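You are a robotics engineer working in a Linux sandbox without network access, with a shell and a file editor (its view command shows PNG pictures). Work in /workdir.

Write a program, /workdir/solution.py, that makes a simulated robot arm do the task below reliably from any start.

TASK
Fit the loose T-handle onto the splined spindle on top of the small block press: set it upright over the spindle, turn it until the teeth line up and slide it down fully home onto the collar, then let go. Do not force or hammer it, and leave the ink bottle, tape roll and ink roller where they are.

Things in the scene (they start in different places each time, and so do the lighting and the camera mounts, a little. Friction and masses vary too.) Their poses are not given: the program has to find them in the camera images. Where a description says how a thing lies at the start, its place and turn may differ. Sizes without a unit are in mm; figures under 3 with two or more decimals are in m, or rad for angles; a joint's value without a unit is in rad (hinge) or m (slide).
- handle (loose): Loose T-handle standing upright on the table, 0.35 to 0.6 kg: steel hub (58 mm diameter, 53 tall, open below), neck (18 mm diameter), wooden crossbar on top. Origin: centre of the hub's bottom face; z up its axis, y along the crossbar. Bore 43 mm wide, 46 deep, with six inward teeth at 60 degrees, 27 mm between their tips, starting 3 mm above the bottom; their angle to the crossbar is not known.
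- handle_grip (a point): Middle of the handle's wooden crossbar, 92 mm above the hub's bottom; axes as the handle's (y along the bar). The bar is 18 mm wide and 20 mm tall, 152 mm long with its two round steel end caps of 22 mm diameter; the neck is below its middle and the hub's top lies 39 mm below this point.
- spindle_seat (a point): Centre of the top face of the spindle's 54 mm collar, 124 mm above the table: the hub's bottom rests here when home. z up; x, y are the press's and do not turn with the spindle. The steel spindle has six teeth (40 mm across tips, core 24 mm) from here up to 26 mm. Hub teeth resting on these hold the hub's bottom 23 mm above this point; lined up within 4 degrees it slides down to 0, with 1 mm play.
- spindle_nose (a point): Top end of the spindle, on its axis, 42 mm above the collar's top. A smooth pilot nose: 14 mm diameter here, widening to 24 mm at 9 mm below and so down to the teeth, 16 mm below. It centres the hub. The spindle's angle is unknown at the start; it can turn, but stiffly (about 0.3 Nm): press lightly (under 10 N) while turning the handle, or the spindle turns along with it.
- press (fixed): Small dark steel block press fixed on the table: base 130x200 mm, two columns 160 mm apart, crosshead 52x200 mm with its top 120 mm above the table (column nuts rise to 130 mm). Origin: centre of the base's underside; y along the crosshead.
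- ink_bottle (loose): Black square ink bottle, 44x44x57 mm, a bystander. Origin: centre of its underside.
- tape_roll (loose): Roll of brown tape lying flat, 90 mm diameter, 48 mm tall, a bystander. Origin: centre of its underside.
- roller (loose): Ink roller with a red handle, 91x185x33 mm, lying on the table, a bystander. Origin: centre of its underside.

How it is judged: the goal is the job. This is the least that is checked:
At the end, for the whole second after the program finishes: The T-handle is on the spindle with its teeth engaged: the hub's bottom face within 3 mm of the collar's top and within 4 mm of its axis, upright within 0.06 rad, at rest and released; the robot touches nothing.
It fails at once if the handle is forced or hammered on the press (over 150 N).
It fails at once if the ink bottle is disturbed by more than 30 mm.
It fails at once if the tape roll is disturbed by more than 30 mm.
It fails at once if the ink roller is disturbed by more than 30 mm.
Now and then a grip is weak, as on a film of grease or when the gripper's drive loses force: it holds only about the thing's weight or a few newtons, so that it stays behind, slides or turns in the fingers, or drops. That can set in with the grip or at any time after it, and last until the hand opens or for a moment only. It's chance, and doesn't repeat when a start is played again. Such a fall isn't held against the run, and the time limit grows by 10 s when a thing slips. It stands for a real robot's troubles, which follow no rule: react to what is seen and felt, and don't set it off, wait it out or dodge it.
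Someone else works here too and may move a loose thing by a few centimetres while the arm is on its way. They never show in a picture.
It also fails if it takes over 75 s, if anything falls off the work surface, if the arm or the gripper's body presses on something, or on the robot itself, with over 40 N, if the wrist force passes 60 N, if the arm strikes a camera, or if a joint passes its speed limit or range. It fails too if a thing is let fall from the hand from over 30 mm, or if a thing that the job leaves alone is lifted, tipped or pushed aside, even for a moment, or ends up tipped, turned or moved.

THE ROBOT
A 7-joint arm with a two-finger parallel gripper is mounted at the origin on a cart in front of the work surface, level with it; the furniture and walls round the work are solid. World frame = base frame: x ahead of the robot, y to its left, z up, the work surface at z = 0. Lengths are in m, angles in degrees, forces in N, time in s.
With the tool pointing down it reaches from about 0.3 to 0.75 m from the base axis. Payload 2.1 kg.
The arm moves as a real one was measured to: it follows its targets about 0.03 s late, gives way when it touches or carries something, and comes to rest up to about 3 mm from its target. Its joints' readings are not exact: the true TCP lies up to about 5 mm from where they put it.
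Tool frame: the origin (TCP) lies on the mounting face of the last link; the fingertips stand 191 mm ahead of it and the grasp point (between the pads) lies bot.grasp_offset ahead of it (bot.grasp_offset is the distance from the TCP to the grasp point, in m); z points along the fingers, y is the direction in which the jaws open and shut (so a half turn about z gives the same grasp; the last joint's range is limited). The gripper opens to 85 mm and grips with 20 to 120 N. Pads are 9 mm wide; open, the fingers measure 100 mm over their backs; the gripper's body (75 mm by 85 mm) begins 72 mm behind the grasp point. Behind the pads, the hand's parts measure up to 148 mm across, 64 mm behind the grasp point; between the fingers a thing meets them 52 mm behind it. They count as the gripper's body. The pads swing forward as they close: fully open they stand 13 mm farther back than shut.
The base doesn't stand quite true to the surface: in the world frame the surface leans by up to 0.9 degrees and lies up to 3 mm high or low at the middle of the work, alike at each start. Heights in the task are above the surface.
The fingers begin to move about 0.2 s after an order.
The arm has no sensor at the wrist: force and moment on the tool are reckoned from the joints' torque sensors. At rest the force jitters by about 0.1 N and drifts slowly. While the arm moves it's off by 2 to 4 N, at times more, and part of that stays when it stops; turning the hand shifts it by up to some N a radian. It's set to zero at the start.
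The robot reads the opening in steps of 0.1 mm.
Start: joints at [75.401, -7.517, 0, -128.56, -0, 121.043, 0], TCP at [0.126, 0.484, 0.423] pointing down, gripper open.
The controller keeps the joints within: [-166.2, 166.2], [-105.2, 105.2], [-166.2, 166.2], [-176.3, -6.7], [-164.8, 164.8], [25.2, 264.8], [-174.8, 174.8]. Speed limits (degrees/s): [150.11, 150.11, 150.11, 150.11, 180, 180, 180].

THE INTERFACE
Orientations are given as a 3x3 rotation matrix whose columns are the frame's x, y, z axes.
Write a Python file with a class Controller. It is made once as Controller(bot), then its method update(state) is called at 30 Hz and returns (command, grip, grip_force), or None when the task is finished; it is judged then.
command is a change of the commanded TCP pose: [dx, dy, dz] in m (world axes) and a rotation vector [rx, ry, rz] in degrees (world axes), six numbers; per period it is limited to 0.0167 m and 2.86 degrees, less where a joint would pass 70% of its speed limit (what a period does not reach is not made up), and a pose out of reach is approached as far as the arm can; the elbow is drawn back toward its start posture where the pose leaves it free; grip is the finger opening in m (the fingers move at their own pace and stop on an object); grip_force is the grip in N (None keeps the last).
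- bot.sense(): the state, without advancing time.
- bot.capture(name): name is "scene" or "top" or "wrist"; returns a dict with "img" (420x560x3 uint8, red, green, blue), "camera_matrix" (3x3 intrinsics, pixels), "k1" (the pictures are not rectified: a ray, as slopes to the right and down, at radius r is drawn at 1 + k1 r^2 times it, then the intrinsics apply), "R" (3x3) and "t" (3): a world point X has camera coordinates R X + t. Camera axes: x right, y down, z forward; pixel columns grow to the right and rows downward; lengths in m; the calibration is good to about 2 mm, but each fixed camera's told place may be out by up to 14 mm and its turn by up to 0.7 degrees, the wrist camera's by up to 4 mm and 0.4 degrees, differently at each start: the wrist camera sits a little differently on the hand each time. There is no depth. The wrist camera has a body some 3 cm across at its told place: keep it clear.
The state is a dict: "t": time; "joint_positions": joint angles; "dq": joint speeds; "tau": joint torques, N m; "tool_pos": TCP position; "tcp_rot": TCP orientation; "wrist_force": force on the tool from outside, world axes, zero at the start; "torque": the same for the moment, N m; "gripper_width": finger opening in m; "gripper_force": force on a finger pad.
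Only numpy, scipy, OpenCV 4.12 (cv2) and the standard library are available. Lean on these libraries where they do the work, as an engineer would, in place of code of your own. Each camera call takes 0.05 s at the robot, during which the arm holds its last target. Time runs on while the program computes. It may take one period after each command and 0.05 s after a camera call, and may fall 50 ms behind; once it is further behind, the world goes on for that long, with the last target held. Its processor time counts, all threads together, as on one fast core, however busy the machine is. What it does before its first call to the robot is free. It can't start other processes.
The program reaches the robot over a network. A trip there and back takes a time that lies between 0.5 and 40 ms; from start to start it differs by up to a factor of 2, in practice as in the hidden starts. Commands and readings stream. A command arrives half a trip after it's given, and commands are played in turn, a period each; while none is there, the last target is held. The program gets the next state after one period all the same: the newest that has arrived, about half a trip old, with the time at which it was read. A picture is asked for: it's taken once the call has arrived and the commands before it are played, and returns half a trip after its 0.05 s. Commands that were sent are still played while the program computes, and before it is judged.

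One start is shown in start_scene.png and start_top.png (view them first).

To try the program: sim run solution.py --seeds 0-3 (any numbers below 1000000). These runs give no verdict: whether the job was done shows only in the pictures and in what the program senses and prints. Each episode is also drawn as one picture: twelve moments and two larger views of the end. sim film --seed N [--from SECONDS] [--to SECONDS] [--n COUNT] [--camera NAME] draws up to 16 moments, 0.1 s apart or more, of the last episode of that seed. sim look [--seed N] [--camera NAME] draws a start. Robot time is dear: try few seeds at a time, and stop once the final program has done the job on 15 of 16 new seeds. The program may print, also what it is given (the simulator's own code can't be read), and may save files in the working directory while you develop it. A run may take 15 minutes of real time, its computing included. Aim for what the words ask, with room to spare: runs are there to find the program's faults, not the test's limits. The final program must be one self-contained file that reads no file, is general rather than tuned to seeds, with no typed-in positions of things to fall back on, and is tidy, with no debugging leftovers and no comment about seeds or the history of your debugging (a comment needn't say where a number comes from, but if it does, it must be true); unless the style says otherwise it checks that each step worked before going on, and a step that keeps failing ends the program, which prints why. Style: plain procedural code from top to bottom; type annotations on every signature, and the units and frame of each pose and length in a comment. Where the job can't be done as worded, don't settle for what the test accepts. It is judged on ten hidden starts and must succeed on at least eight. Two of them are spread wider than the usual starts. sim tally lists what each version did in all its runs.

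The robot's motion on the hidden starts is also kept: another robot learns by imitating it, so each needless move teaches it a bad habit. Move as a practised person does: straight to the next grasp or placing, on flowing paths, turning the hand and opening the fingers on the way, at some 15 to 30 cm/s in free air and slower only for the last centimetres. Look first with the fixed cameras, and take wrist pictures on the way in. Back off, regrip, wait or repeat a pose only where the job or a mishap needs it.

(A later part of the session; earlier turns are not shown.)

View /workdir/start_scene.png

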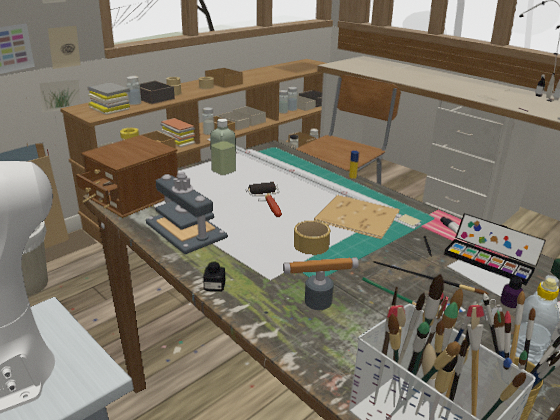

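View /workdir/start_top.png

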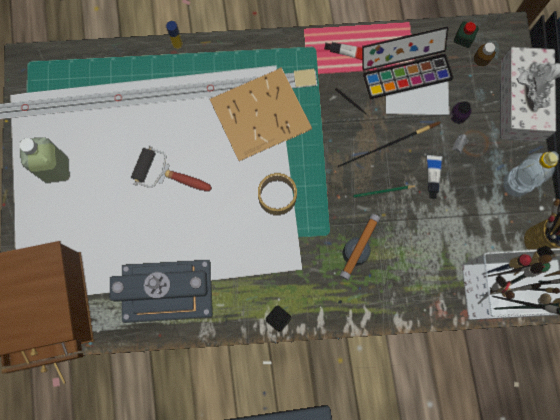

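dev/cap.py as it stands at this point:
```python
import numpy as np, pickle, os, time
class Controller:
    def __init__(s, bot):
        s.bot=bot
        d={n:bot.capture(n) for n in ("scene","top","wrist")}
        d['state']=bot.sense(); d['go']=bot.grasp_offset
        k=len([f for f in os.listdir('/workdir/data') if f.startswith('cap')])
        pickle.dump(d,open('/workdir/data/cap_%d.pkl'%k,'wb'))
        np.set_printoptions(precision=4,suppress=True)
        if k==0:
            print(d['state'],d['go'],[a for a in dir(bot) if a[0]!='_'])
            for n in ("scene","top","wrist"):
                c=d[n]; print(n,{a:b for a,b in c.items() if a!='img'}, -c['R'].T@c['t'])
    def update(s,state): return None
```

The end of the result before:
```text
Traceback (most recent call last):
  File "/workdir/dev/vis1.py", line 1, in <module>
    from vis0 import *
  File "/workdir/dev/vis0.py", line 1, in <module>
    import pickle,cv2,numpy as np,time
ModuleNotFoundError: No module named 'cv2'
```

```bash
cd /workdir; python3 dev/vis1.py
```

```text
0 1 0.07 [401.  92.  92.] 90.0 0 nan 0.031
0 2 0.97 [532.3 -46.9  94.2] 113.9 59 0.4 0.048
0 3 0.95 [531.2 -47.9  93.6] 113.8 60 0.35 0.043
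0 4 0.95 [531.4 -47.6  94. ] 113.8 60 0.34 0.042
0 5 0.97 [531.6 -47.3  94.6] 113.9 60 0.37 0.045
0 6 0.59 [597.5 166.7 125.1] 71.7 44 0.36 0.06
0 7 0.82 [598.1 167.  127.3] 71.5 70 0.35 0.058
0 8 0.84 [598.2 167.4 128. ] 71.5 70 0.34 0.059
0 9 0.84 [598.2 167.4 128. ] 71.5 70 0.33 0.059
1 1 0.49 [ 323. -253.   92.] 0.0 0 nan 0.03
1 2 0.96 [ 459.5 -281.6   92.6] 114.3 60 0.27 0.042
1 3 0.97 [ 457.8 -280.9   93.1] 114.4 60 0.21 0.042
1 4 0.97 [ 474.7 -289.8   92.7] 114.5 60 0.29 0.042
1 5 0.97 [ 474.9 -290.1   92. ] 114.6 54 0.33 0.042
1 6 0.43 [585.1  72.4 130.1] 157.5 20 0.44 0.068
1 7 0.82 [535.3 181.  125.7] 74.3 67 0.3 0.043
1 8 0.86 [535.2 180.9 126. ] 74.2 70 0.27 0.037
1 9 0.86 [535.2 180.9 126.2] 74.2 70 0.31 0.036
2 1 0.7 [500.5 245.3  89. ] 114.8 36 0.35 0.029
2 2 0.94 [497.9 244.6  90.5] 114.5 59 0.34 0.027
2 3 0.92 [496.5 244.7  89.9] 114.6 60 0.22 0.025
2 4 0.84 [477.4 233.7  89.7] 114.4 60 0.28 0.026
2 5 0.79 [477.4 233.9  91.4] 114.3 60 0.25 0.027
2 6 0.59 [606.6 -21.5 121. ] 3.7 20 0.49 0.043
2 7 0.75 [ 540.1 -102.3  129.4] 98.8 72 0.34 0.035
2 8 0.72 [ 540.8 -101.3  129.3] 99.1 71 0.33 0.038
2 9 0.72 [ 540.8 -101.3  129.4] 99.1 70 0.3 0.037
numpy/_core/_methods.py:222: RuntimeWarning: Degrees of freedom <= 0 for slice
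  ret = _var(a, axis=axis, dtype=dtype, out=out, ddof=ddof,
numpy/_core/_methods.py:180: RuntimeWarning: invalid value encountered in divide
  arrmean = um.true_divide(arrmean, div, out=arrmean,
numpy/_core/_methods.py:214: RuntimeWarning: invalid value encountered in scalar divide
  ret = ret.dtype.type(ret / rcount)
```

```bash
cd /workdir; cat > solution.py <<'E'
"""Fit the T-handle onto the splined spindle of the block press."""
from collections.abc import Callable, Generator
from dataclasses import dataclass, field
from typing import Any

import cv2
import numpy as np
from scipy.optimize import least_squares
from scipy.signal.windows import tukey
from scipy.spatial.transform import Rotation

Array = np.ndarray
Picture = dict[str, Any]
Command = tuple[Array, float, float]
Steps = Generator[Command, None, Any]

RATE = 30.0
UP = np.array([0.0, 0.0, 1.0])
BAR_HEIGHT = 0.092
WOOD_HALF = np.array([0.0645, 0.009, 0.010])
WOOD_ROUNDING = 0.004
SEAT_HEIGHT = 0.124
NOSE_RISE = 0.042
TEETH_RISE = 0.023
NUT_OFFSET = 0.080
GRIP_DEPTH = 0.005
GRIP_FORCE = 80.0
OPEN = 0.085
CELL = 0.003


def pose(position: Array, rotvec: Array) -> Array:
    result = np.eye(4)
    result[:3, :3] = Rotation.from_rotvec(rotvec).as_matrix()
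    result[:3, 3] = position
    return result


def transform(frame: Array, points: Array) -> Array:
    return points @ frame[:3, :3].T + frame[:3, 3]


def heading(frame: Array) -> float:
    return float(np.arctan2(frame[1, 0], frame[0, 0]))


def wrap(angle: float, period: float) -> float:
    return (angle + period / 2) % period - period / 2


def pointing_down(position: Array, yaw: float) -> Array:
    return pose(position, UP * yaw) @ np.diag([1.0, -1.0, -1.0, 1.0])


def camera_pose(picture: Picture) -> Array:
    result = np.eye(4)
    result[:3, :3] = picture["R"].T
    result[:3, 3] = -picture["R"].T @ picture["t"]
    return result


def project(picture: Picture, points: Array) -> Array:
    local = points @ picture["R"].T + picture["t"]
    slopes = local[..., :2] / local[..., 2:]
    slopes = slopes * (1 + picture["k1"] * np.minimum((slopes**2).sum(-1, keepdims=True), 2.0))
    return slopes * np.diag(picture["camera_matrix"])[:2] + picture["camera_matrix"][:2, 2]


def colours_at(picture: Picture, pixels: Array) -> Array:
    return cv2.remap(picture["img"], pixels.astype(np.float32), None, cv2.INTER_LINEAR).astype(np.float32)


def woodiness(rgb: Array) -> Array:
    red, green, blue = np.moveaxis(rgb, -1, 0)
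    return np.clip(np.minimum((red - green) / 0.3, (green - blue) / 0.15) / (red + 20), 0, 1)


def steeliness(rgb: Array) -> Array:
    return np.log(np.clip(rgb.min(-1), 45, 170))


def greyness(rgb: Array) -> Array:
    return rgb.min(-1) / 80


def bar_template(along: Array, across: Array) -> Array:
    along, across = abs(along), abs(across)
    wood = (along < 0.064) & (across < 0.008)
    around = (along < 0.080) & (across < 0.022) & ((along > 0.067) | (across > 0.012))
    return wood / wood.sum() - around / around.sum()


def press_template(along: Array, across: Array) -> Array:
    from_axis, from_nut = np.hypot(along, across), np.hypot(abs(along) - NUT_OFFSET, across)
    collar = (from_axis > 0.018) & (from_axis < 0.026)
    nuts = from_nut < 0.009
    dark = (abs(along) < 0.098) & (abs(across) < 0.025) & (from_axis > 0.030) & (from_nut > 0.013)
    return (collar / collar.sum() + nuts / nuts.sum()) / 2 - dark / dark.sum()


def search(picture: Picture, feature: Callable, template: Callable, centre: Array,
           reach: tuple[float, float], yaws: Array) -> tuple[float, Array]:
    half = 35
    xs, ys = (centre[i] + CELL * np.arange(-half - int(reach[i] / CELL), half + int(reach[i] / CELL) + 1) for i in (0, 1))
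    plane = np.stack(np.broadcast_arrays(xs[None], ys[:, None], centre[2]), -1)
    view = feature(colours_at(picture, project(picture, plane)))
    x, y = np.meshgrid(*[CELL * np.arange(-half, half + 1)] * 2)
    best = (-np.inf, (0, 0), 0.0)
    for yaw in yaws:
        kernel = template(x * np.cos(yaw) + y * np.sin(yaw), y * np.cos(yaw) - x * np.sin(yaw))
        _, score, _, place = cv2.minMaxLoc(cv2.matchTemplate(view, kernel.astype(np.float32), cv2.TM_CCORR))
        best = max(best, (score, place, yaw))
    score, (column, row), yaw = best
    return score, pose(plane[row + half, column + half], UP * yaw)


def bar_outline(eye: Array) -> tuple[Array, Array]:
    points, tangents = [], []
    for side in (-1, 1):
        normal = side * np.array([eye[2], -eye[1]]) / np.hypot(eye[1], eye[2])
        rim = np.sign(normal) * (WOOD_HALF[1:] - WOOD_ROUNDING) + WOOD_ROUNDING * normal
        points += [[x, *rim] for x in np.linspace(-0.057, 0.057, 24)]
        points += [[side * WOOD_HALF[0], y, WOOD_HALF[2]] for y in np.linspace(-0.004, 0.004, 6)]
        tangents += [[-side, 0, 0]] * 24 + [[0, side, 0]] * 6
    return np.array(points), np.array(tangents)


def press_outline(eye: Array) -> tuple[Array, Array]:
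    angles = np.radians(np.arange(0, 360, 15))
    ring = np.c_[np.cos(angles), np.sin(angles), 0 * angles]
    nuts = [ring * 0.0115 + [x, 0, 0.001] for x in (-NUT_OFFSET, NUT_OFFSET)]
    return np.vstack([ring * 0.0268, *nuts]), np.tile(np.cross(UP, ring), (3, 1))


def find_edges(picture: Picture, feature: Callable, points: Array, tangents: Array,
               reach: float) -> tuple[Array, Array, Array]:
    pixels = project(picture, points)
    along = project(picture, points + 1e-4 * tangents) - pixels
    normals = np.c_[-along[:, 1], along[:, 0]] / np.linalg.norm(along, axis=1, keepdims=True)
    offsets = np.arange(-reach - 1.5, reach + 1.6, 0.5)
    profiles = feature(colours_at(picture, pixels[:, None] + offsets[:, None] * normals[:, None]))
    fall = profiles[:, :-4] - profiles[:, 4:]
    peak = fall[:, 1:-1].argmax(1) + 1
    before, at, after = (fall[np.arange(len(peak)), peak + i] for i in (-1, 0, 1))
    shift = offsets[peak + 2] + np.clip((after - before) / np.maximum(2 * at - before - after, 1e-6), -1, 1) / 4
    edges = pixels + shift[:, None] * normals
    inside = ((edges > 3) & (edges < np.array(picture["img"].shape[1::-1]) - 4)).all(1)
    return edges, normals, inside & (at > 0.25)


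def refine(picture: Picture, feature: Callable, outline: Callable, guess: Array, spread: Array,
           reaches: tuple[float, ...]) -> tuple[Array, Array]:
    change = np.zeros(6)
    for reach in reaches:
        frame = guess @ pose(change[:3], change[3:])
        points, tangents = outline((np.linalg.inv(frame) @ camera_pose(picture))[:3, 3])
        edges, normals, found = find_edges(picture, feature, transform(frame, points), tangents @ frame[:3, :3].T, reach)
        scale = max(reach / 4, 0.5)

        def misses(x: Array) -> Array:
            return ((project(picture, transform(guess @ pose(x[:3], x[3:]), points)) - edges) * normals).sum(1)

        def residuals(x: Array) -> Array:
            return np.r_[misses(x)[found], x / spread]

        change = least_squares(residuals, change, x_scale=spread, loss="cauchy", f_scale=scale, max_nfev=12).x
    return guess @ pose(change[:3], change[3:]), found & (abs(misses(change)) < 1.0)


@dataclass
class Arm:
    bot: Any
    state: dict[str, Any]
    target: Array
    mount: Array
    opening: float = OPEN
    plan: Array = field(default_factory=lambda: np.zeros((0, 6)))


def hand_pose(bot: Any, state: dict[str, Any]) -> Array:
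    result = np.eye(4)
    result[:3, :3] = state["tcp_rot"]
    result[:3, 3] = state["tool_pos"] + state["tcp_rot"][:, 2] * bot.grasp_offset
    return result


def moved(frame: Array, step: Array) -> Array:
    result = pose(frame[:3, 3] + step[:3], step[3:])
    result[:3, :3] = result[:3, :3] @ frame[:3, :3]
    return result


def step_to(arm: Arm, goal: Array) -> Array:
    end = moved(arm.target, arm.plan.sum(0))
    return np.r_[goal[:3, 3] - end[:3, 3], Rotation.from_matrix(goal[:3, :3] @ end[:3, :3].T).as_rotvec()]


def stroke_time(step: Array) -> float:
    cruise = max(np.linalg.norm(step[:3]) / 0.28, np.linalg.norm(step[3:]) / 1.25)
    return max(cruise + 0.45, 0.25) if cruise > 0.45 else max(2 * np.sqrt(0.45 * cruise), 0.25)


def add_stroke(arm: Arm, step: Array, duration: float, delay: float = 0.0) -> None:
    first, count = max(round(delay * RATE), 0), round(duration * RATE)
    speed = tukey(count + 2, min(1.0, 0.9 / duration))[1:-1]
    arm.plan = np.pad(arm.plan, ((0, max(first + count - len(arm.plan), 0)), (0, 0)))
    arm.plan[first:first + count] += np.outer(speed / speed.sum(), step)


def tick(arm: Arm, extra: Array | float = 0.0) -> Steps:
    step = arm.plan[:1].sum(0) + extra
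    arm.plan = arm.plan[1:]
    before, arm.target = arm.target, moved(arm.target, step)
    shift = step[:3] - (arm.target[:3, 2] - before[:3, 2]) * arm.bot.grasp_offset
    yield np.r_[shift, np.degrees(step[3:])], arm.opening, GRIP_FORCE


def play(arm: Arm, left: float = 0.0) -> Steps:
    while len(arm.plan) > left * RATE:
        yield from tick(arm)


def wait(arm: Arm, duration: float) -> Steps:
    for _ in range(round(duration * RATE)):
        yield from tick(arm)


XY = np.array([1, 1, 0, 1, 1, 1.0])
Z = 1 - XY


def see_bar(picture, guess, reach, turn, spread):
    score, rough = search(picture, woodiness, bar_template, guess[:3, 3], (reach, reach), heading(guess) + np.radians(np.arange(-turn, turn + 1, 5)))
    bar, good = refine(picture, woodiness, bar_outline, rough, spread, (12, 5, 2))
    print("bar", round(score, 2), good.sum(), (bar[:3, 3] * 1000).round(1), np.degrees(Rotation.from_matrix(bar[:3, :3]).as_euler("ZYX")).round(1))
    return bar


def see_press(picture, guess, reach):
    score, rough = search(picture, steeliness, press_template, guess[:3, 3], (reach, reach), heading(guess) + np.radians([-4, -2, 0, 2, 4]))
    press, good = refine(picture, greyness, press_outline, rough, np.array([.01, .01, .01, .002, .002, .1]), (7, 4, 2))
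    print("press", round(score, 2), good.reshape(3, -1).sum(1), (press[:3, 3] * 1000).round(1), np.degrees(heading(press)).round(1))
    return press


def see_held(arm, picture, held):
    hand = camera_pose(picture) @ np.linalg.inv(arm.mount)
    bar, good = refine(picture, woodiness, bar_outline, hand @ held, np.array([.01, .005, .01, .002, .1, .02]), (24, 8, 2))
    held = np.linalg.inv(hand) @ bar
    print("held", good.sum(), (held[:3, 3] * 1000).round(1), np.degrees(Rotation.from_matrix(held[:3, :3]).as_euler("ZYX")).round(1))
    return held


def run(arm: Arm) -> Steps:
    top = arm.bot.capture("top")
    _, bar = search(top, woodiness, bar_template, np.array([0.52, 0, 0.1]), (0.24, 0.45), np.radians(np.arange(0, 180, 5)))
    _, press = search(top, steeliness, press_template, np.array([0.52, 0, SEAT_HEIGHT]), (0.24, 0.45), np.radians(np.arange(0, 180, 4)))
    bar[2, 3] = BAR_HEIGHT
    radial = np.arctan2(bar[1, 3], bar[0, 3]) + 0.2
    bar = pose(bar[:3, 3], UP * (radial + wrap(heading(bar) - radial, np.pi)))
    grasp = lambda b, h: pointing_down(b[:3, 3] + UP * (h - GRIP_DEPTH), heading(b))
    step = step_to(arm, grasp(bar, 0.05))
    T = stroke_time(step * XY)
    add_stroke(arm, step * XY, T)
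    add_stroke(arm, step * Z, 1.0, T - 0.65)
    yield from play(arm, 0.6)
    spread = np.array([.01, .01, .005, .002, .002, .1])
    bar = see_bar(arm.bot.capture("wrist"), bar, 0.06, 30, spread)
    add_stroke(arm, step_to(arm, grasp(bar, 0.05)), 0.6)
    yield from play(arm, 0.17)
    bar = see_bar(arm.bot.capture("wrist"), bar, 0.06, 30, spread)
    step = step_to(arm, grasp(bar, 0.0))
    add_stroke(arm, step * XY, stroke_time(step * XY))
    add_stroke(arm, step * Z, 0.65)
    arm.opening = 0.045
    yield from play(arm, 0.15)
    arm.opening = 0.0
    yield from wait(arm, 1.0)
    held = see_held(arm, arm.bot.capture("wrist"), np.linalg.inv(grasp(bar, 0)) @ bar)
    square = heading(press) + np.pi / 2
    square = wrap(square, np.pi)
    off = np.clip(wrap(heading(arm.target) - square, 2 * np.pi), -0.45, 0.45)
    yaw = square + off

    def over(rise):
        goal = pointing_down(np.zeros(3), yaw)
        goal[:3, 3] = press[:3, 3] + UP * rise - transform(goal @ held, -UP * BAR_HEIGHT)
        return goal
    step = step_to(arm, over(NOSE_RISE + 0.018))
    add_stroke(arm, step * Z, stroke_time(step * Z))
    add_stroke(arm, step * XY, stroke_time(step * XY), 0.45)
    yield from wait(arm, 0.3)
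    held = see_held(arm, arm.bot.capture("wrist"), held)
    yield from play(arm, 0.65)
    picture = arm.bot.capture("wrist")
    held = see_held(arm, picture, held)
    press = see_press(picture, press, 0.035)
    add_stroke(arm, step_to(arm, over(NOSE_RISE + 0.012)), 0.65)
    yield from play(arm, 0.0)
    picture = arm.bot.capture("wrist")
    held = see_held(arm, picture, held)
    press = see_press(picture, press, 0.02)
    step = step_to(arm, over(TEETH_RISE + 0.006))
    add_stroke(arm, step * XY, 0.3)
    add_stroke(arm, step * Z, 0.7)
    yield from play(arm, 0.2)
    zero = arm.state["wrist_force"].copy()
    rise = lambda: transform(hand_pose(arm.bot, arm.state) @ held, -UP * BAR_HEIGHT)[2] - press[2, 3]
    def report(tag):
        h = hand_pose(arm.bot, arm.state)
        print(tag, round(arm.state["t"], 2), "rise %.2f" % (rise() * 1000), "err", ((h - arm.target)[:3, 3] * 1000).round(2), "F", (arm.state["wrist_force"] - zero).round(1), "M", arm.state["torque"].round(2), "yaw %.1f" % np.degrees(heading(h)))
    for i in range(90):
        report("down")
        if arm.state["wrist_force"][2] - zero[2] > 5: break
        yield from tick(arm, np.r_[0, 0, -0.012 / RATE, 0, 0, 0])
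    for i in range(10):
        report("wait")
        yield from tick(arm)
    for i in range(110):
        if i % 2 == 0: report("turn")
        f = arm.state["wrist_force"] - zero
        yield from tick(arm, np.r_[0, 0, np.clip((f[2] - 6) * 0.002, -0.02, 0.02) / RATE, 0, 0, -np.sign(off) * np.radians(20) / RATE])
    picture = arm.bot.capture("wrist")
    held = see_held(arm, picture, held)
    press = see_press(picture, press, 0.02)
    arm.opening = 0.05
    yield from wait(arm, 0.5)
    add_stroke(arm, np.r_[0, 0, 0.06, 0, 0, 0], 0.7)
    yield from play(arm)
    picture = arm.bot.capture("wrist")
    see_bar(picture, pose(press[:3, 3] + UP * BAR_HEIGHT, UP * heading(arm.target)), 0.02, 10, np.array([.01, .01, .02, .002, .002, .1]))
    press = see_press(picture, press, 0.02)


class Controller:
    def __init__(self, bot: Any) -> None:
        cv2.setNumThreads(1)
        wrist = bot.capture("wrist")
        state = bot.sense()
        hand = hand_pose(bot, state)
        self.arm = Arm(bot, state, hand, np.linalg.inv(hand) @ camera_pose(wrist))
        self.steps = run(self.arm)

    def update(self, state: dict[str, Any]) -> Command | None:
        self.arm.state = state
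        return next(self.steps, None)
E
cat > dev/tail.py <<'E'

import pickle as _pk, os as _os
_C=Controller
class _Bot:
    def __init__(s,b): s.b=b; s.grasp_offset=b.grasp_offset; s.pics=[]; s.t=0
    def sense(s): return s.b.sense()
    def capture(s,n):
        p=s.b.capture(n); s.pics.append((n,s.t,p)); return p
class Controller:
    def __init__(s,bot):
        s.bot=_Bot(bot); s.c=_C(s.bot); s.log=[]; s.k=len([f for f in _os.listdir('/workdir/data') if f.startswith('run')]); print('log',s.k)
        s.save()
    def save(s): _pk.dump((s.log,s.bot.pics),open('/workdir/data/run_%d.pkl'%s.k,'wb'))
    def update(s,st):
        s.bot.t=st['t']
        try: r=s.c.update(st)
        except Exception:
            s.save(); raise
        if r is not None: r=s.hook(st,r)
        s.log.append((st,s.c.arm.target.copy(),r))
        if r is None or len(s.log)%150==0: s.save()
        return r
    def hook(s,st,r): return r
E
cat > dev/go.sh <<'E'
cd /workdir; cat solution.py dev/tail.py $2 > dev/logged.py; sim run dev/logged.py --seeds $1
E
cat > dev/pics.py <<'E'
import pickle,cv2,numpy as np,sys
ims=[]
for k in sys.argv[1:]:
    log,p=pickle.load(open(f'/workdir/data/run_{k}.pkl','rb'))
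    for n,t,c in p[2:]:
        im=c['img'][:,:,::-1].copy();cv2.putText(im,f'{k} {t:.2f}',(5,20),0,.7,(0,0,255),2);ims.append(im)
while len(ims)%4: ims.append(ims[0]*0)
cv2.imwrite('/workdir/pics/z.png',np.vstack([np.hstack(ims[i:i+4]) for i in range(0,len(ims),4)]))
E
sh dev/go.sh 0; python3 dev/pics.py 0
```

View /workdir/pics/z.png

```text
seed 0: ran (14.84 s, 0.06 s of it while the program computed)
  peaks (forces smoothed over 0.04 s; joint_speed as a share of its limit): {'wrist_N': 6.83, 'joint_speed': 0.29}
  printed:
    log 0
    bar 0.95 60 [531.5 -47.4  93.8] [-66.1  -0.    0. ]
    bar 0.96 60 [531.7 -47.3  94.6] [-66.1  -0.   -0. ]
    held 36 [-9.  -4.3  4.7] [  -4.9  -20.  -179.1]
    held 33 [-7.5 -4.1  4. ] [  -4.3  -17.7 -179.3]
    held 35 [-7.4 -3.9  2.4] [  -4.2  -17.2 -179.4]
    press 0.54 [21  3  0] [597.4 166.3 123.7] 68.3
    held 33 [-7.8 -4.   2.9] [  -4.2  -18.  -179.4]
    press 0.55 [10 24 24] [598.  166.  128.2] 71.5
    down 7.33 rise 31.32 err [-0.02 -0.65 -0.6 ] F [0. 0. 0.] M [-2.16 -0.82 -0.42] yaw -43.9
    down 7.37 rise 30.07 err [ 0.32 -1.2  -0.34] F [0.1 0.1 0.6] M [-2.12 -0.89 -0.41] yaw -43.9
    down 7.4 rise 29.11 err [ 0.43 -1.58 -0.09] F [ 0.6 -0.5  1.1] M [-2.25 -0.97 -0.42] yaw -43.9
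    down 7.43 rise 28.35 err [ 0.46 -1.87  0.1 ] F [ 0.8 -1.1  1.2] M [-2.44 -1.02 -0.44] yaw -43.9
    down 7.47 rise 27.76 err [ 0.48 -2.07  0.23] F [ 1.2 -1.4  1.3] M [-2.51 -1.1  -0.44] yaw -43.9
    down 7.5 rise 27.16 err [ 0.43 -2.19  0.18] F [ 1.5 -0.6  0.2] M [-2.3  -1.19 -0.43] yaw -43.9
    down 7.53 rise 26.33 err [ 0.24 -2.19 -0.22] F [ 1.8 -0.5  0. ] M [-2.4  -1.29 -0.42] yaw -43.9
    down 7.57 rise 25.47 err [ 0.18 -2.24 -0.67] F [ 1.5 -0.4  0. ] M [-2.4  -1.26 -0.41] yaw -43.9
    down 7.6 rise 24.67 err [ 0.23 -2.32 -1.06] F [ 1.9 -0.3 -0.4] M [-2.38 -1.28 -0.42] yaw -43.9
    down 7.63 rise 24.01 err [ 0.32 -2.36 -1.33] F [ 1.7 -0.  -0.6] M [-2.3  -1.2  -0.39] yaw -43.9
    down 7.67 rise 23.50 err [ 0.4  -2.38 -1.43] F [ 1.9  0.1 -0.7] M [-2.27 -1.26 -0.42] yaw -43.9
    down 7.7 rise 23.14 err [ 0.44 -2.37 -1.39] F [ 1.8  0.1 -0.5] M [-2.27 -1.24 -0.41] yaw -43.9
    down 7.73 rise 22.89 err [ 0.45 -2.36 -1.24] F [ 1.9  0.3 -0.6] M [-2.26 -1.22 -0.4 ] yaw -43.9
    down 7.77 rise 22.70 err [ 0.43 -2.33 -1.03] F [ 2.1  0.2 -0.5] M [-2.26 -1.27 -0.4 ] yaw -43.9
    down 7.8 rise 22.51 err [ 0.41 -2.32 -0.81] F [ 2.   0.4 -0.4] M [-2.24 -1.26 -0.4 ] yaw -43.9
    down 7.83 rise 22.28 err [ 0.4  -2.33 -0.64] F [1.9 0.2 0. ] M [-2.26 -1.28 -0.4 ] yaw -43.9
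    down 7.87 rise 21.97 err [ 0.38 -2.34 -0.54] F [2.2 0.2 0. ] M [-2.25 -1.33 -0.41] yaw -43.9
    down 7.9 rise 21.60 err [ 0.37 -2.36 -0.51] F [2.1 0.3 0.1] M [-2.24 -1.34 -0.41] yaw -43.9
    down 7.93 rise 21.15 err [ 0.36 -2.38 -0.56] F [ 2.4  0.2 -0.4] M [-2.24 -1.32 -0.41] yaw -43.9
    down 7.97 rise 20.85 err [ 0.55 -2.47 -0.44] F [ 1.5 -0.7  2.4] M [-2.5  -1.08 -0.39] yaw -43.9
    down 8.0 rise 20.79 err [ 0.64 -2.6  -0.09] F [ 1.6 -0.1  1.9] M [-2.22 -1.15 -0.41] yaw -43.9
    down 8.03 rise 20.77 err [ 0.66 -2.64  0.28] F [ 1.5 -0.2  2.3] M [-2.25 -1.12 -0.41] yaw -43.9
    down 8.07 rise 20.74 err [ 0.65 -2.61  0.66] F [ 1.5 -0.4  3.2] M [-2.39 -1.1  -0.39] yaw -43.9
    down 8.1 rise 20.71 err [ 0.65 -2.61  1.03] F [ 1.7 -0.3  3.7] M [-2.4 -1.1 -0.4] yaw -43.9
    down 8.13 rise 20.66 err [ 0.68 -2.65  1.38] F [ 1.6 -0.5  4.1] M [-2.42 -1.06 -0.39] yaw -43.9
    down 8.17 rise 20.61 err [ 0.74 -2.72  1.74] F [ 1.4 -0.6  5. ] M [-2.42 -1.02 -0.39] yaw -43.9
    down 8.2 rise 20.54 err [ 0.8  -2.79  2.08] F [ 1.4 -0.8  5.7] M [-2.42 -0.98 -0.39] yaw -43.9
    wait 8.2 rise 20.54 err [ 0.8  -2.79  2.08] F [ 1.4 -0.8  5.7] M [-2.42 -0.98 -0.39] yaw -43.9
    wait 8.23 rise 20.50 err [ 0.87 -2.86  2.05] F [ 1.1 -0.9  6.3] M [-2.44 -0.92 -0.37] yaw -43.9
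    wait 8.27 rise 20.47 err [ 0.9  -2.9   2.02] F [ 0.9 -0.7  6.2] M [-2.41 -0.89 -0.41] yaw -43.9
    wait 8.3 rise 20.47 err [ 0.9  -2.9   2.02] F [ 1.  -0.7  6.3] M [-2.41 -0.88 -0.4 ] yaw -43.9
    wait 8.33 rise 20.47 err [ 0.89 -2.88  2.02] F [ 0.9 -1.1  6.6] M [-2.47 -0.87 -0.39] yaw -43.9
    wait 8.37 rise 20.47 err [ 0.88 -2.85  2.02] F [ 0.9 -1.   6.6] M [-2.49 -0.88 -0.4 ] yaw -43.9
    wait 8.4 rise 20.46 err [ 0.89 -2.85  2.02] F [ 0.8 -1.   6.6] M [-2.45 -0.87 -0.4 ] yaw -43.9
    wait 8.43 rise 20.47 err [ 0.9  -2.86  2.03] F [ 0.8 -1.   6.7] M [-2.45 -0.89 -0.39] yaw -43.9
    wait 8.47 rise 20.46 err [ 0.9  -2.86  2.02] F [ 0.8 -0.9  6.6] M [-2.45 -0.9  -0.39] yaw -43.9
    wait 8.5 rise 20.46 err [ 0.89 -2.86  2.02] F [ 1.  -0.8  6.6] M [-2.42 -0.89 -0.39] yaw -43.9
    turn 8.53 rise 20.46 err [ 0.9  -2.86  2.02] F [ 0.9 -0.8  6.6] M [-2.42 -0.89 -0.39] yaw -43.9
    turn 8.6 rise 20.48 err [ 0.97 -2.72  1.97] F [ 1.4 -1.   5.4] M [-2.35 -1.07 -0.45] yaw -43.4
    turn 8.67 rise 20.48 err [ 1.23 -2.26  2.1 ] F [ 0.7 -0.2  5.3] M [-2.16 -1.02 -0.41] yaw -41.9
    turn 8.73 rise 20.45 err [ 1.48 -2.    2.16] F [1.8 0.5 5.3] M [-1.94 -1.25 -0.44] yaw -40.6
    turn 8.8 rise 20.42 err [ 1.72 -1.66  2.26] F [2.  0.8 5.4] M [-1.83 -1.34 -0.44] yaw -39.3
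    turn 8.87 rise 20.43 err [ 1.87 -1.25  2.34] F [2.  1.3 5.7] M [-1.73 -1.39 -0.43] yaw -38.0
    turn 8.93 rise 20.44 err [ 2.01 -0.88  2.43] F [1.8 1.2 5.6] M [-1.73 -1.42 -0.45] yaw -36.6
    turn 9.0 rise 20.42 err [ 2.15 -0.64  2.45] F [1.7 0.8 6.1] M [-1.74 -1.42 -0.46] yaw -35.3
    turn 9.07 rise 20.40 err [ 2.18 -0.53  2.43] F [1.1 0.3 5.7] M [-1.79 -1.28 -0.46] yaw -34.0
    turn 9.13 rise 20.39 err [ 2.16 -0.46  2.48] F [1.4 1.2 5.7] M [-1.65 -1.33 -0.44] yaw -32.6
    turn 9.2 rise 20.39 err [ 2.15 -0.33  2.51] F [2.1 1.2 6.3] M [-1.61 -1.49 -0.46] yaw -31.3
    turn 9.27 rise 20.40 err [ 2.2  -0.18  2.48] F [2.  1.9 7. ] M [-1.45 -1.47 -0.42] yaw -30.0
    turn 9.33 rise 20.41 err [ 2.23 -0.06  2.38] F [2.7 2.3 6.4] M [-1.41 -1.62 -0.43] yaw -28.7
    turn 9.4 rise 20.43 err [2.22 0.03 2.4 ] F [2.9 2.3 5.3] M [-1.43 -1.6  -0.44] yaw -27.3
    turn 9.47 rise 20.42 err [2.24 0.04 2.47] F [2.9 2.  5.2] M [-1.45 -1.63 -0.45] yaw -26.0
    turn 9.53 rise 20.40 err [2.3  0.11 2.6 ] F [3.7 2.1 5.2] M [-1.41 -1.73 -0.49] yaw -24.7
    turn 9.6 rise 20.39 err [2.4  0.22 2.68] F [2.8 2.2 5.8] M [-1.38 -1.62 -0.43] yaw -23.3
    turn 9.67 rise 20.38 err [2.48 0.31 2.72] F [2.5 1.6 6.3] M [-1.47 -1.62 -0.46] yaw -22.0
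    turn 9.73 rise 20.38 err [2.53 0.34 2.73] F [3.4 1.9 5.7] M [-1.44 -1.74 -0.47] yaw -20.7
    turn 9.8 rise 20.39 err [2.58 0.36 2.75] F [3.5 2.1 6.1] M [-1.39 -1.77 -0.47] yaw -19.3
    turn 9.87 rise 20.39 err [2.65 0.39 2.73] F [3.6 2.7 6.2] M [-1.24 -1.82 -0.45] yaw -18.0
    turn 9.93 rise 20.41 err [2.71 0.41 2.67] F [3.3 2.5 7.3] M [-1.27 -1.83 -0.45] yaw -16.7
    turn 10.0 rise 20.41 err [2.76 0.44 2.54] F [3.2 2.1 6.5] M [-1.35 -1.78 -0.42] yaw -15.3
    turn 10.07 rise 20.43 err [2.83 0.44 2.55] F [3.5 3.3 6.2] M [-1.13 -1.85 -0.41] yaw -14.0
    turn 10.13 rise 20.45 err [2.9  0.43 2.51] F [4.6 4.5 6.4] M [-0.91 -2.06 -0.41] yaw -12.7
    turn 10.2 rise 20.46 err [2.97 0.42 2.5 ] F [4.1 4.1 5.6] M [-1.02 -1.99 -0.4 ] yaw -11.3
    turn 10.27 rise 20.46 err [3.06 0.44 2.57] F [4.6 3.7 5.6] M [-1.12 -2.09 -0.44] yaw -10.0
    turn 10.33 rise 20.45 err [3.17 0.53 2.61] F [4.8 4.3 6. ] M [-0.94 -2.16 -0.43] yaw -8.7
    turn 10.4 rise 20.38 err [3.22 0.28 2.53] F [3.7 4.6 6.3] M [-1.03 -1.77 -0.35] yaw -7.3
    turn 10.47 rise 20.30 err [ 3.19 -0.02  2.42] F [3.6 5.4 6. ] M [-0.89 -1.63 -0.33] yaw -6.0
    turn 10.53 rise 20.30 err [3.13 0.13 2.42] F [2.9 5.2 6. ] M [-0.93 -1.56 -0.3 ] yaw -4.7
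    turn 10.6 rise 20.31 err [3.1  0.29 2.41] F [3.4 5.3 6.6] M [-0.91 -1.65 -0.31] yaw -3.3
    turn 10.67 rise 20.31 err [3.08 0.33 2.35] F [3.8 5.  6.4] M [-0.95 -1.7  -0.33] yaw -2.0
    turn 10.73 rise 20.26 err [2.92 0.25 2.23] F [2.7 5.3 6.6] M [-0.87 -1.45 -0.3 ] yaw -0.6
    turn 10.8 rise 20.23 err [2.77 0.29 2.09] F [2.6 5.7 6.9] M [-0.78 -1.42 -0.27] yaw 0.7
    turn 10.87 rise 20.25 err [2.72 0.47 1.96] F [2.2 6.1 7.1] M [-0.69 -1.34 -0.25] yaw 2.0
    turn 10.93 rise 20.25 err [2.67 0.61 1.85] F [2.3 6.4 5.5] M [-0.67 -1.31 -0.25] yaw 3.4
    turn 11.0 rise 20.24 err [2.6  0.7  1.91] F [2.9 6.7 4.9] M [-0.66 -1.41 -0.27] yaw 4.7
    turn 11.07 rise 20.24 err [2.54 0.76 2.05] F [2.4 6.5 5. ] M [-0.68 -1.32 -0.26] yaw 6.0
    turn 11.13 rise 20.23 err [2.51 0.82 2.19] F [2.  6.1 5. ] M [-0.67 -1.23 -0.25] yaw 7.4
    turn 11.2 rise 20.21 err [2.48 0.88 2.33] F [1.9 6.6 4.5] M [-0.65 -1.24 -0.24] yaw 8.7
    turn 11.27 rise 20.20 err [2.46 0.92 2.5 ] F [1.2 6.6 4.9] M [-0.63 -1.14 -0.18] yaw 10.0
    turn 11.33 rise 20.20 err [2.44 0.96 2.64] F [1.3 6.6 4.8] M [-0.63 -1.17 -0.19] yaw 11.3
    turn 11.4 rise 20.19 err [2.43 0.97 2.76] F [1.5 7.2 5.5] M [-0.5  -1.23 -0.2 ] yaw 12.7
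    turn 11.47 rise 20.19 err [2.42 0.96 2.85] F [1.8 7.3 4.9] M [-0.51 -1.3  -0.21] yaw 14.0
    turn 11.53 rise 20.19 err [2.42 0.95 2.98] F [2.2 7.8 6. ] M [-0.35 -1.4  -0.23] yaw 15.3
    turn 11.6 rise 20.19 err [2.43 0.94 3.03] F [2.4 8.  6.2] M [-0.31 -1.44 -0.22] yaw 16.7
    turn 11.67 rise 20.19 err [2.44 0.91 2.99] F [2.6 8.  6. ] M [-0.32 -1.49 -0.22] yaw 18.0
    turn 11.73 rise 20.20 err [2.46 0.87 2.99] F [3.6 7.8 6.1] M [-0.37 -1.68 -0.27] yaw 19.3
    turn 11.8 rise 20.20 err [2.52 0.84 2.99] F [4.  8.3 5.8] M [-0.31 -1.77 -0.28] yaw 20.7
    turn 11.87 rise 20.20 err [2.61 0.85 3.05] F [3.5 8.3 5.1] M [-0.32 -1.72 -0.25] yaw 22.0
    turn 11.93 rise 20.19 err [2.72 0.89 3.13] F [4.7 8.7 6. ] M [-0.21 -1.93 -0.31] yaw 23.3
    turn 12.0 rise 20.18 err [2.84 0.94 3.17] F [4.2 8.2 5.5] M [-0.33 -1.88 -0.28] yaw 24.7
    turn 12.07 rise 20.17 err [2.95 0.99 3.25] F [4.2 8.2 5.4] M [-0.31 -1.87 -0.28] yaw 26.0
    turn 12.13 rise 20.16 err [3.06 1.07 3.29] F [3.8 8.8 6.1] M [-0.16 -1.85 -0.25] yaw 27.3
    held 35 [-7.6 -4.2  3.6] [  -4.1  -17.7 -179.4]
    press 0.49 [ 9 24 24] [596.5 170.  127.3] 71.3
    bar 0.01 0 [578.5 188.  219.3] [39.6  0.   0. ]
    press 0.85 [23 24 24] [597.  169.8 127.2] 71.3
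seed 0 drawn, picture: /workdir/pics/film_20_0.png
1 run
```

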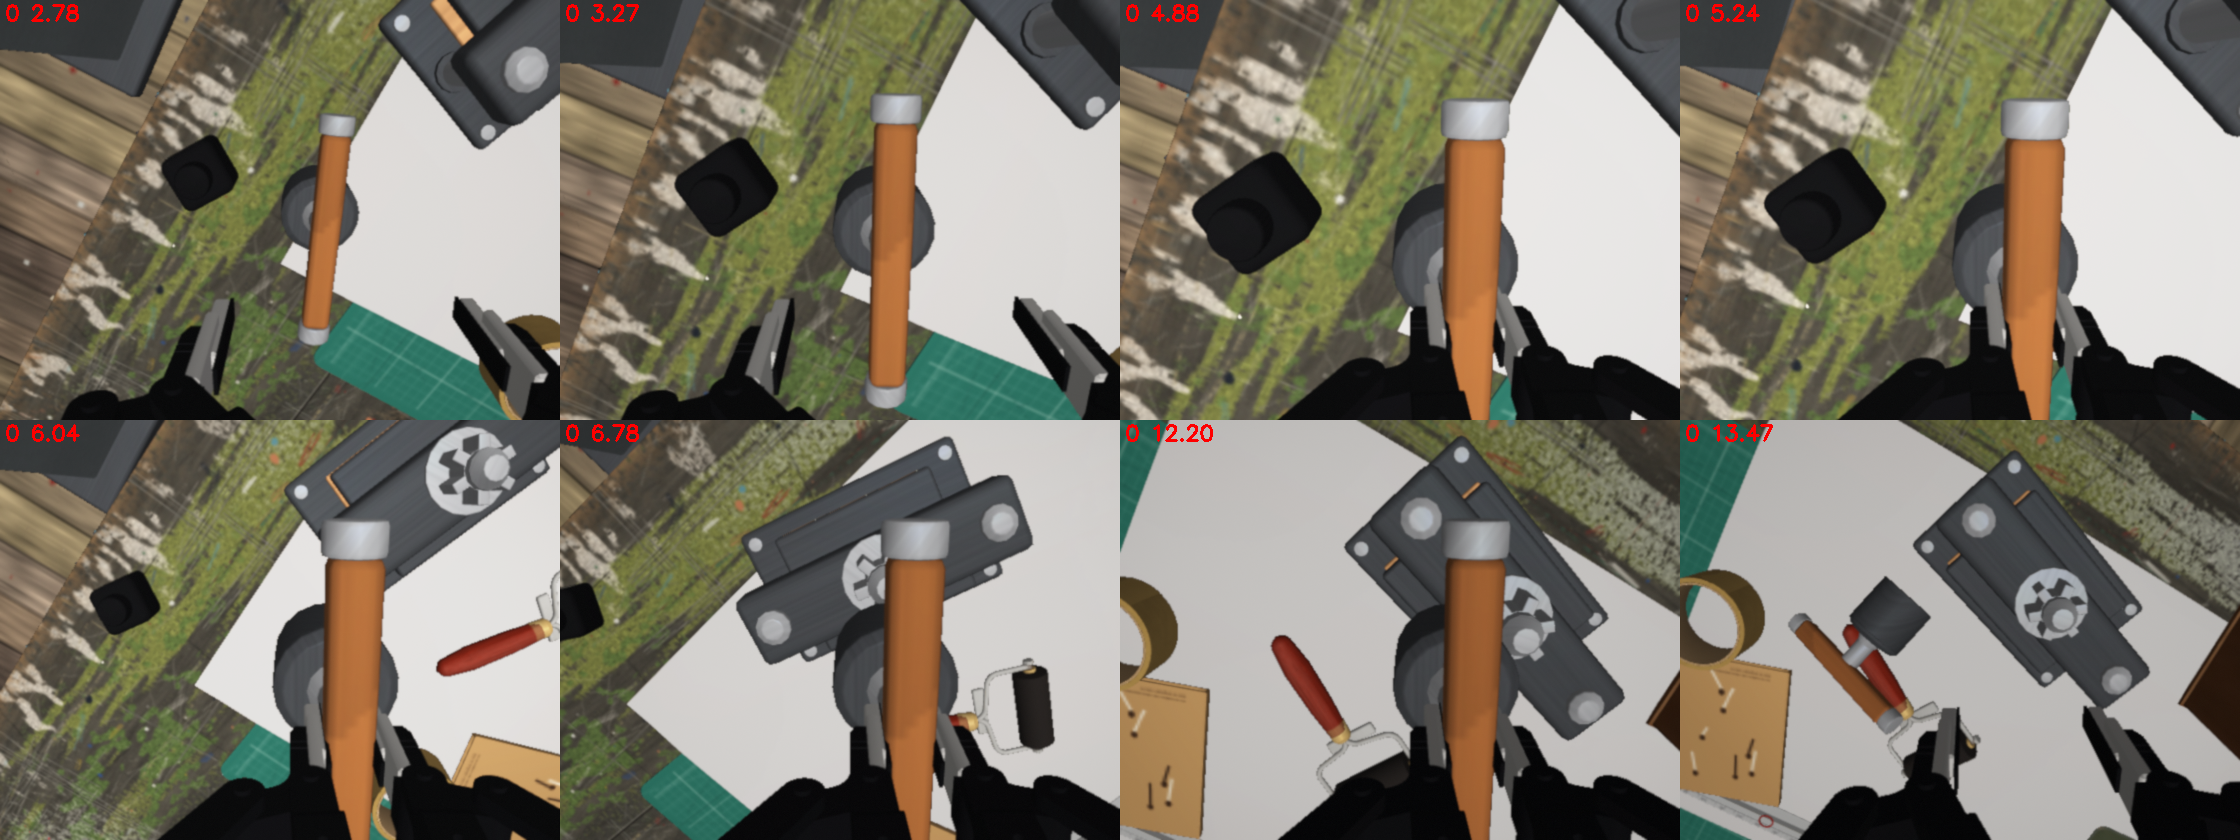

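```bash
cd /workdir; python3 - <<'E'
s=open('solution.py').read()
a=s.index('def bar_outline');b=s.index('def find_edges')
s=s[:a]+'''def darkness(rgb: Array) -> Array:
    return -np.log(rgb.mean(-1) + 10)


def handle_outline(eye: Array, visible_to: float) -> list:
    points, tangents = [], []
    for side in (-1, 1):
        normal = side * np.array([eye[2], -eye[1]]) / np.hypot(eye[1], eye[2])
        rim = np.sign(normal) * (WOOD_HALF[1:] - WOOD_ROUNDING) + WOOD_ROUNDING * normal
        points += [[x, *rim] for x in np.linspace(-0.057, min(visible_to, 0.057), 24)]
        points += [[side * WOOD_HALF[0], y, WOOD_HALF[2]] for y in np.linspace(-0.004, 0.004, 6)]
        tangents += [[-side, 0, 0]] * 24 + [[0, side, 0]] * 6
    points, tangents = np.array(points), np.array(tangents)
    shown = points[:, 0] <= visible_to
    ring = circle(72)
    hub = ring * HUB_RADIUS
    hub[:, 2] = np.where(ring @ eye > HUB_RADIUS, -BAR_HEIGHT + 0.001, -0.041)
    at_bar = hub + (eye - hub) * hub[:, 2:] / (hub[:, 2:] - eye[2])
    clear = (abs(at_bar[:, 1]) > 0.0115) & (hub[:, 0] < visible_to + 0.012)
    return [(woodiness, points[shown], tangents[shown]), (darkness, hub[clear], np.cross(UP, ring[clear]))]


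def circle(count: int) -> Array:
    angles = np.arange(count) * 2 * np.pi / count
    return np.c_[np.cos(angles), np.sin(angles), np.zeros(count)]


def press_outline(eye: Array) -> list:
    ring = circle(24)
    rims = [ring * 0.0268] + [ring * 0.0115 + [x, 0, 0.001] for x in (-NUT_OFFSET, NUT_OFFSET)]
    return [(greyness, rim, np.cross(UP, ring)) for rim in rims]


'''+s[b:]
a=s.index('def refine');b=s.index('@dataclass')
s=s[:a]+'''def refine(picture: Picture, outline: Callable, guess: Array, spread: Array,
           reaches: tuple[float, ...]) -> tuple[Array, list[int]]:
    change = np.zeros(6)
    for reach in reaches:
        frame = guess @ pose(change[:3], change[3:])
        parts = outline((np.linalg.inv(frame) @ camera_pose(picture))[:3, 3])
        seen = [find_edges(picture, feature, transform(frame, rim), tangents @ frame[:3, :3].T, reach)
                for feature, rim, tangents in parts]
        edges, normals, found = (np.concatenate(column) for column in zip(*seen))
        points = np.vstack([rim for _, rim, _ in parts])
        scale = max(reach / 3, 1.0)

        def misses(x: Array) -> Array:
            return ((project(picture, transform(guess @ pose(x[:3], x[3:]), points)) - edges) * normals).sum(1)

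        def residuals(x: Array) -> Array:
            return np.r_[scale * np.arctan(misses(x)[found] / scale), x / spread]

        change = least_squares(residuals, change, x_scale=spread, max_nfev=10, ftol=1e-3).x
    fitting = found & (abs(misses(change)) < 1.2)
    bounds = np.cumsum([len(rim) for _, rim, _ in parts])[:-1]
    return guess @ pose(change[:3], change[3:]), [int(part.sum()) for part in np.split(fitting, bounds)]


'''+s[b:]
s=s.replace('CELL = 0.003','CELL = 0.003\nHUB_RADIUS = 0.029')
s=s.replace('woodiness, bar_outline, rough','lambda e: handle_outline(e, 1), rough').replace('woodiness, bar_outline, hand','lambda e: handle_outline(e, -0.010), hand').replace('greyness, press_outline','press_outline').replace('good.sum()','good').replace('good.reshape(3, -1).sum(1)','good')
open('solution.py','w').write(s)
E
cat > dev/t1.py <<'E'
import sys;sys.path.insert(0,'/workdir')
from solution import *
import pickle,time
log,p=pickle.load(open('data/run_0.pkl','rb'))
class B: grasp_offset=.1727
arm=Arm(B,None,None,np.linalg.inv(hand_pose(B,log[0][0]))@camera_pose(p[0][2]))
held=pose([0,0,-.005],[np.pi,0,0])
for n,t,c in p[2:4]: see_bar(c,pose([.53,-.047,.092],[0,0,-1.15]),.06,30,np.array([.01, .01, .005, .002, .002, .1]))
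for n,t,c in p[4:9]:
    t=time.time();see_held(arm,c,held);print(time.time()-t)
E
python3 dev/t1.py
```

```text
bar 0.96 [60, 22] [531.7 -47.7  92.9] [-66.1  -0.1  -0. ]
bar 0.96 [60, 15] [531.8 -47.4  94.2] [-66.1  -0.1   0. ]
held [54, 14] [ 0.1 -2.2 -5.9] [ -0.4   0.6 179.9]
0.012137174606323242
held [54, 14] [ 0.1 -2.2 -5.9] [ -0.4   0.6 179.9]
0.011840581893920898
held [54, 17] [ 0.2 -2.2 -5.6] [ -0.2   0.8 179.9]
0.011661052703857422
held [54, 16] [ 0.2 -2.2 -5.7] [ -0.2   0.7 179.9]
0.011519670486450195
held [54, 17] [ 0.2 -2.4 -6. ] [  -0.3    1.  -180. ]
0.009913206100463867
```

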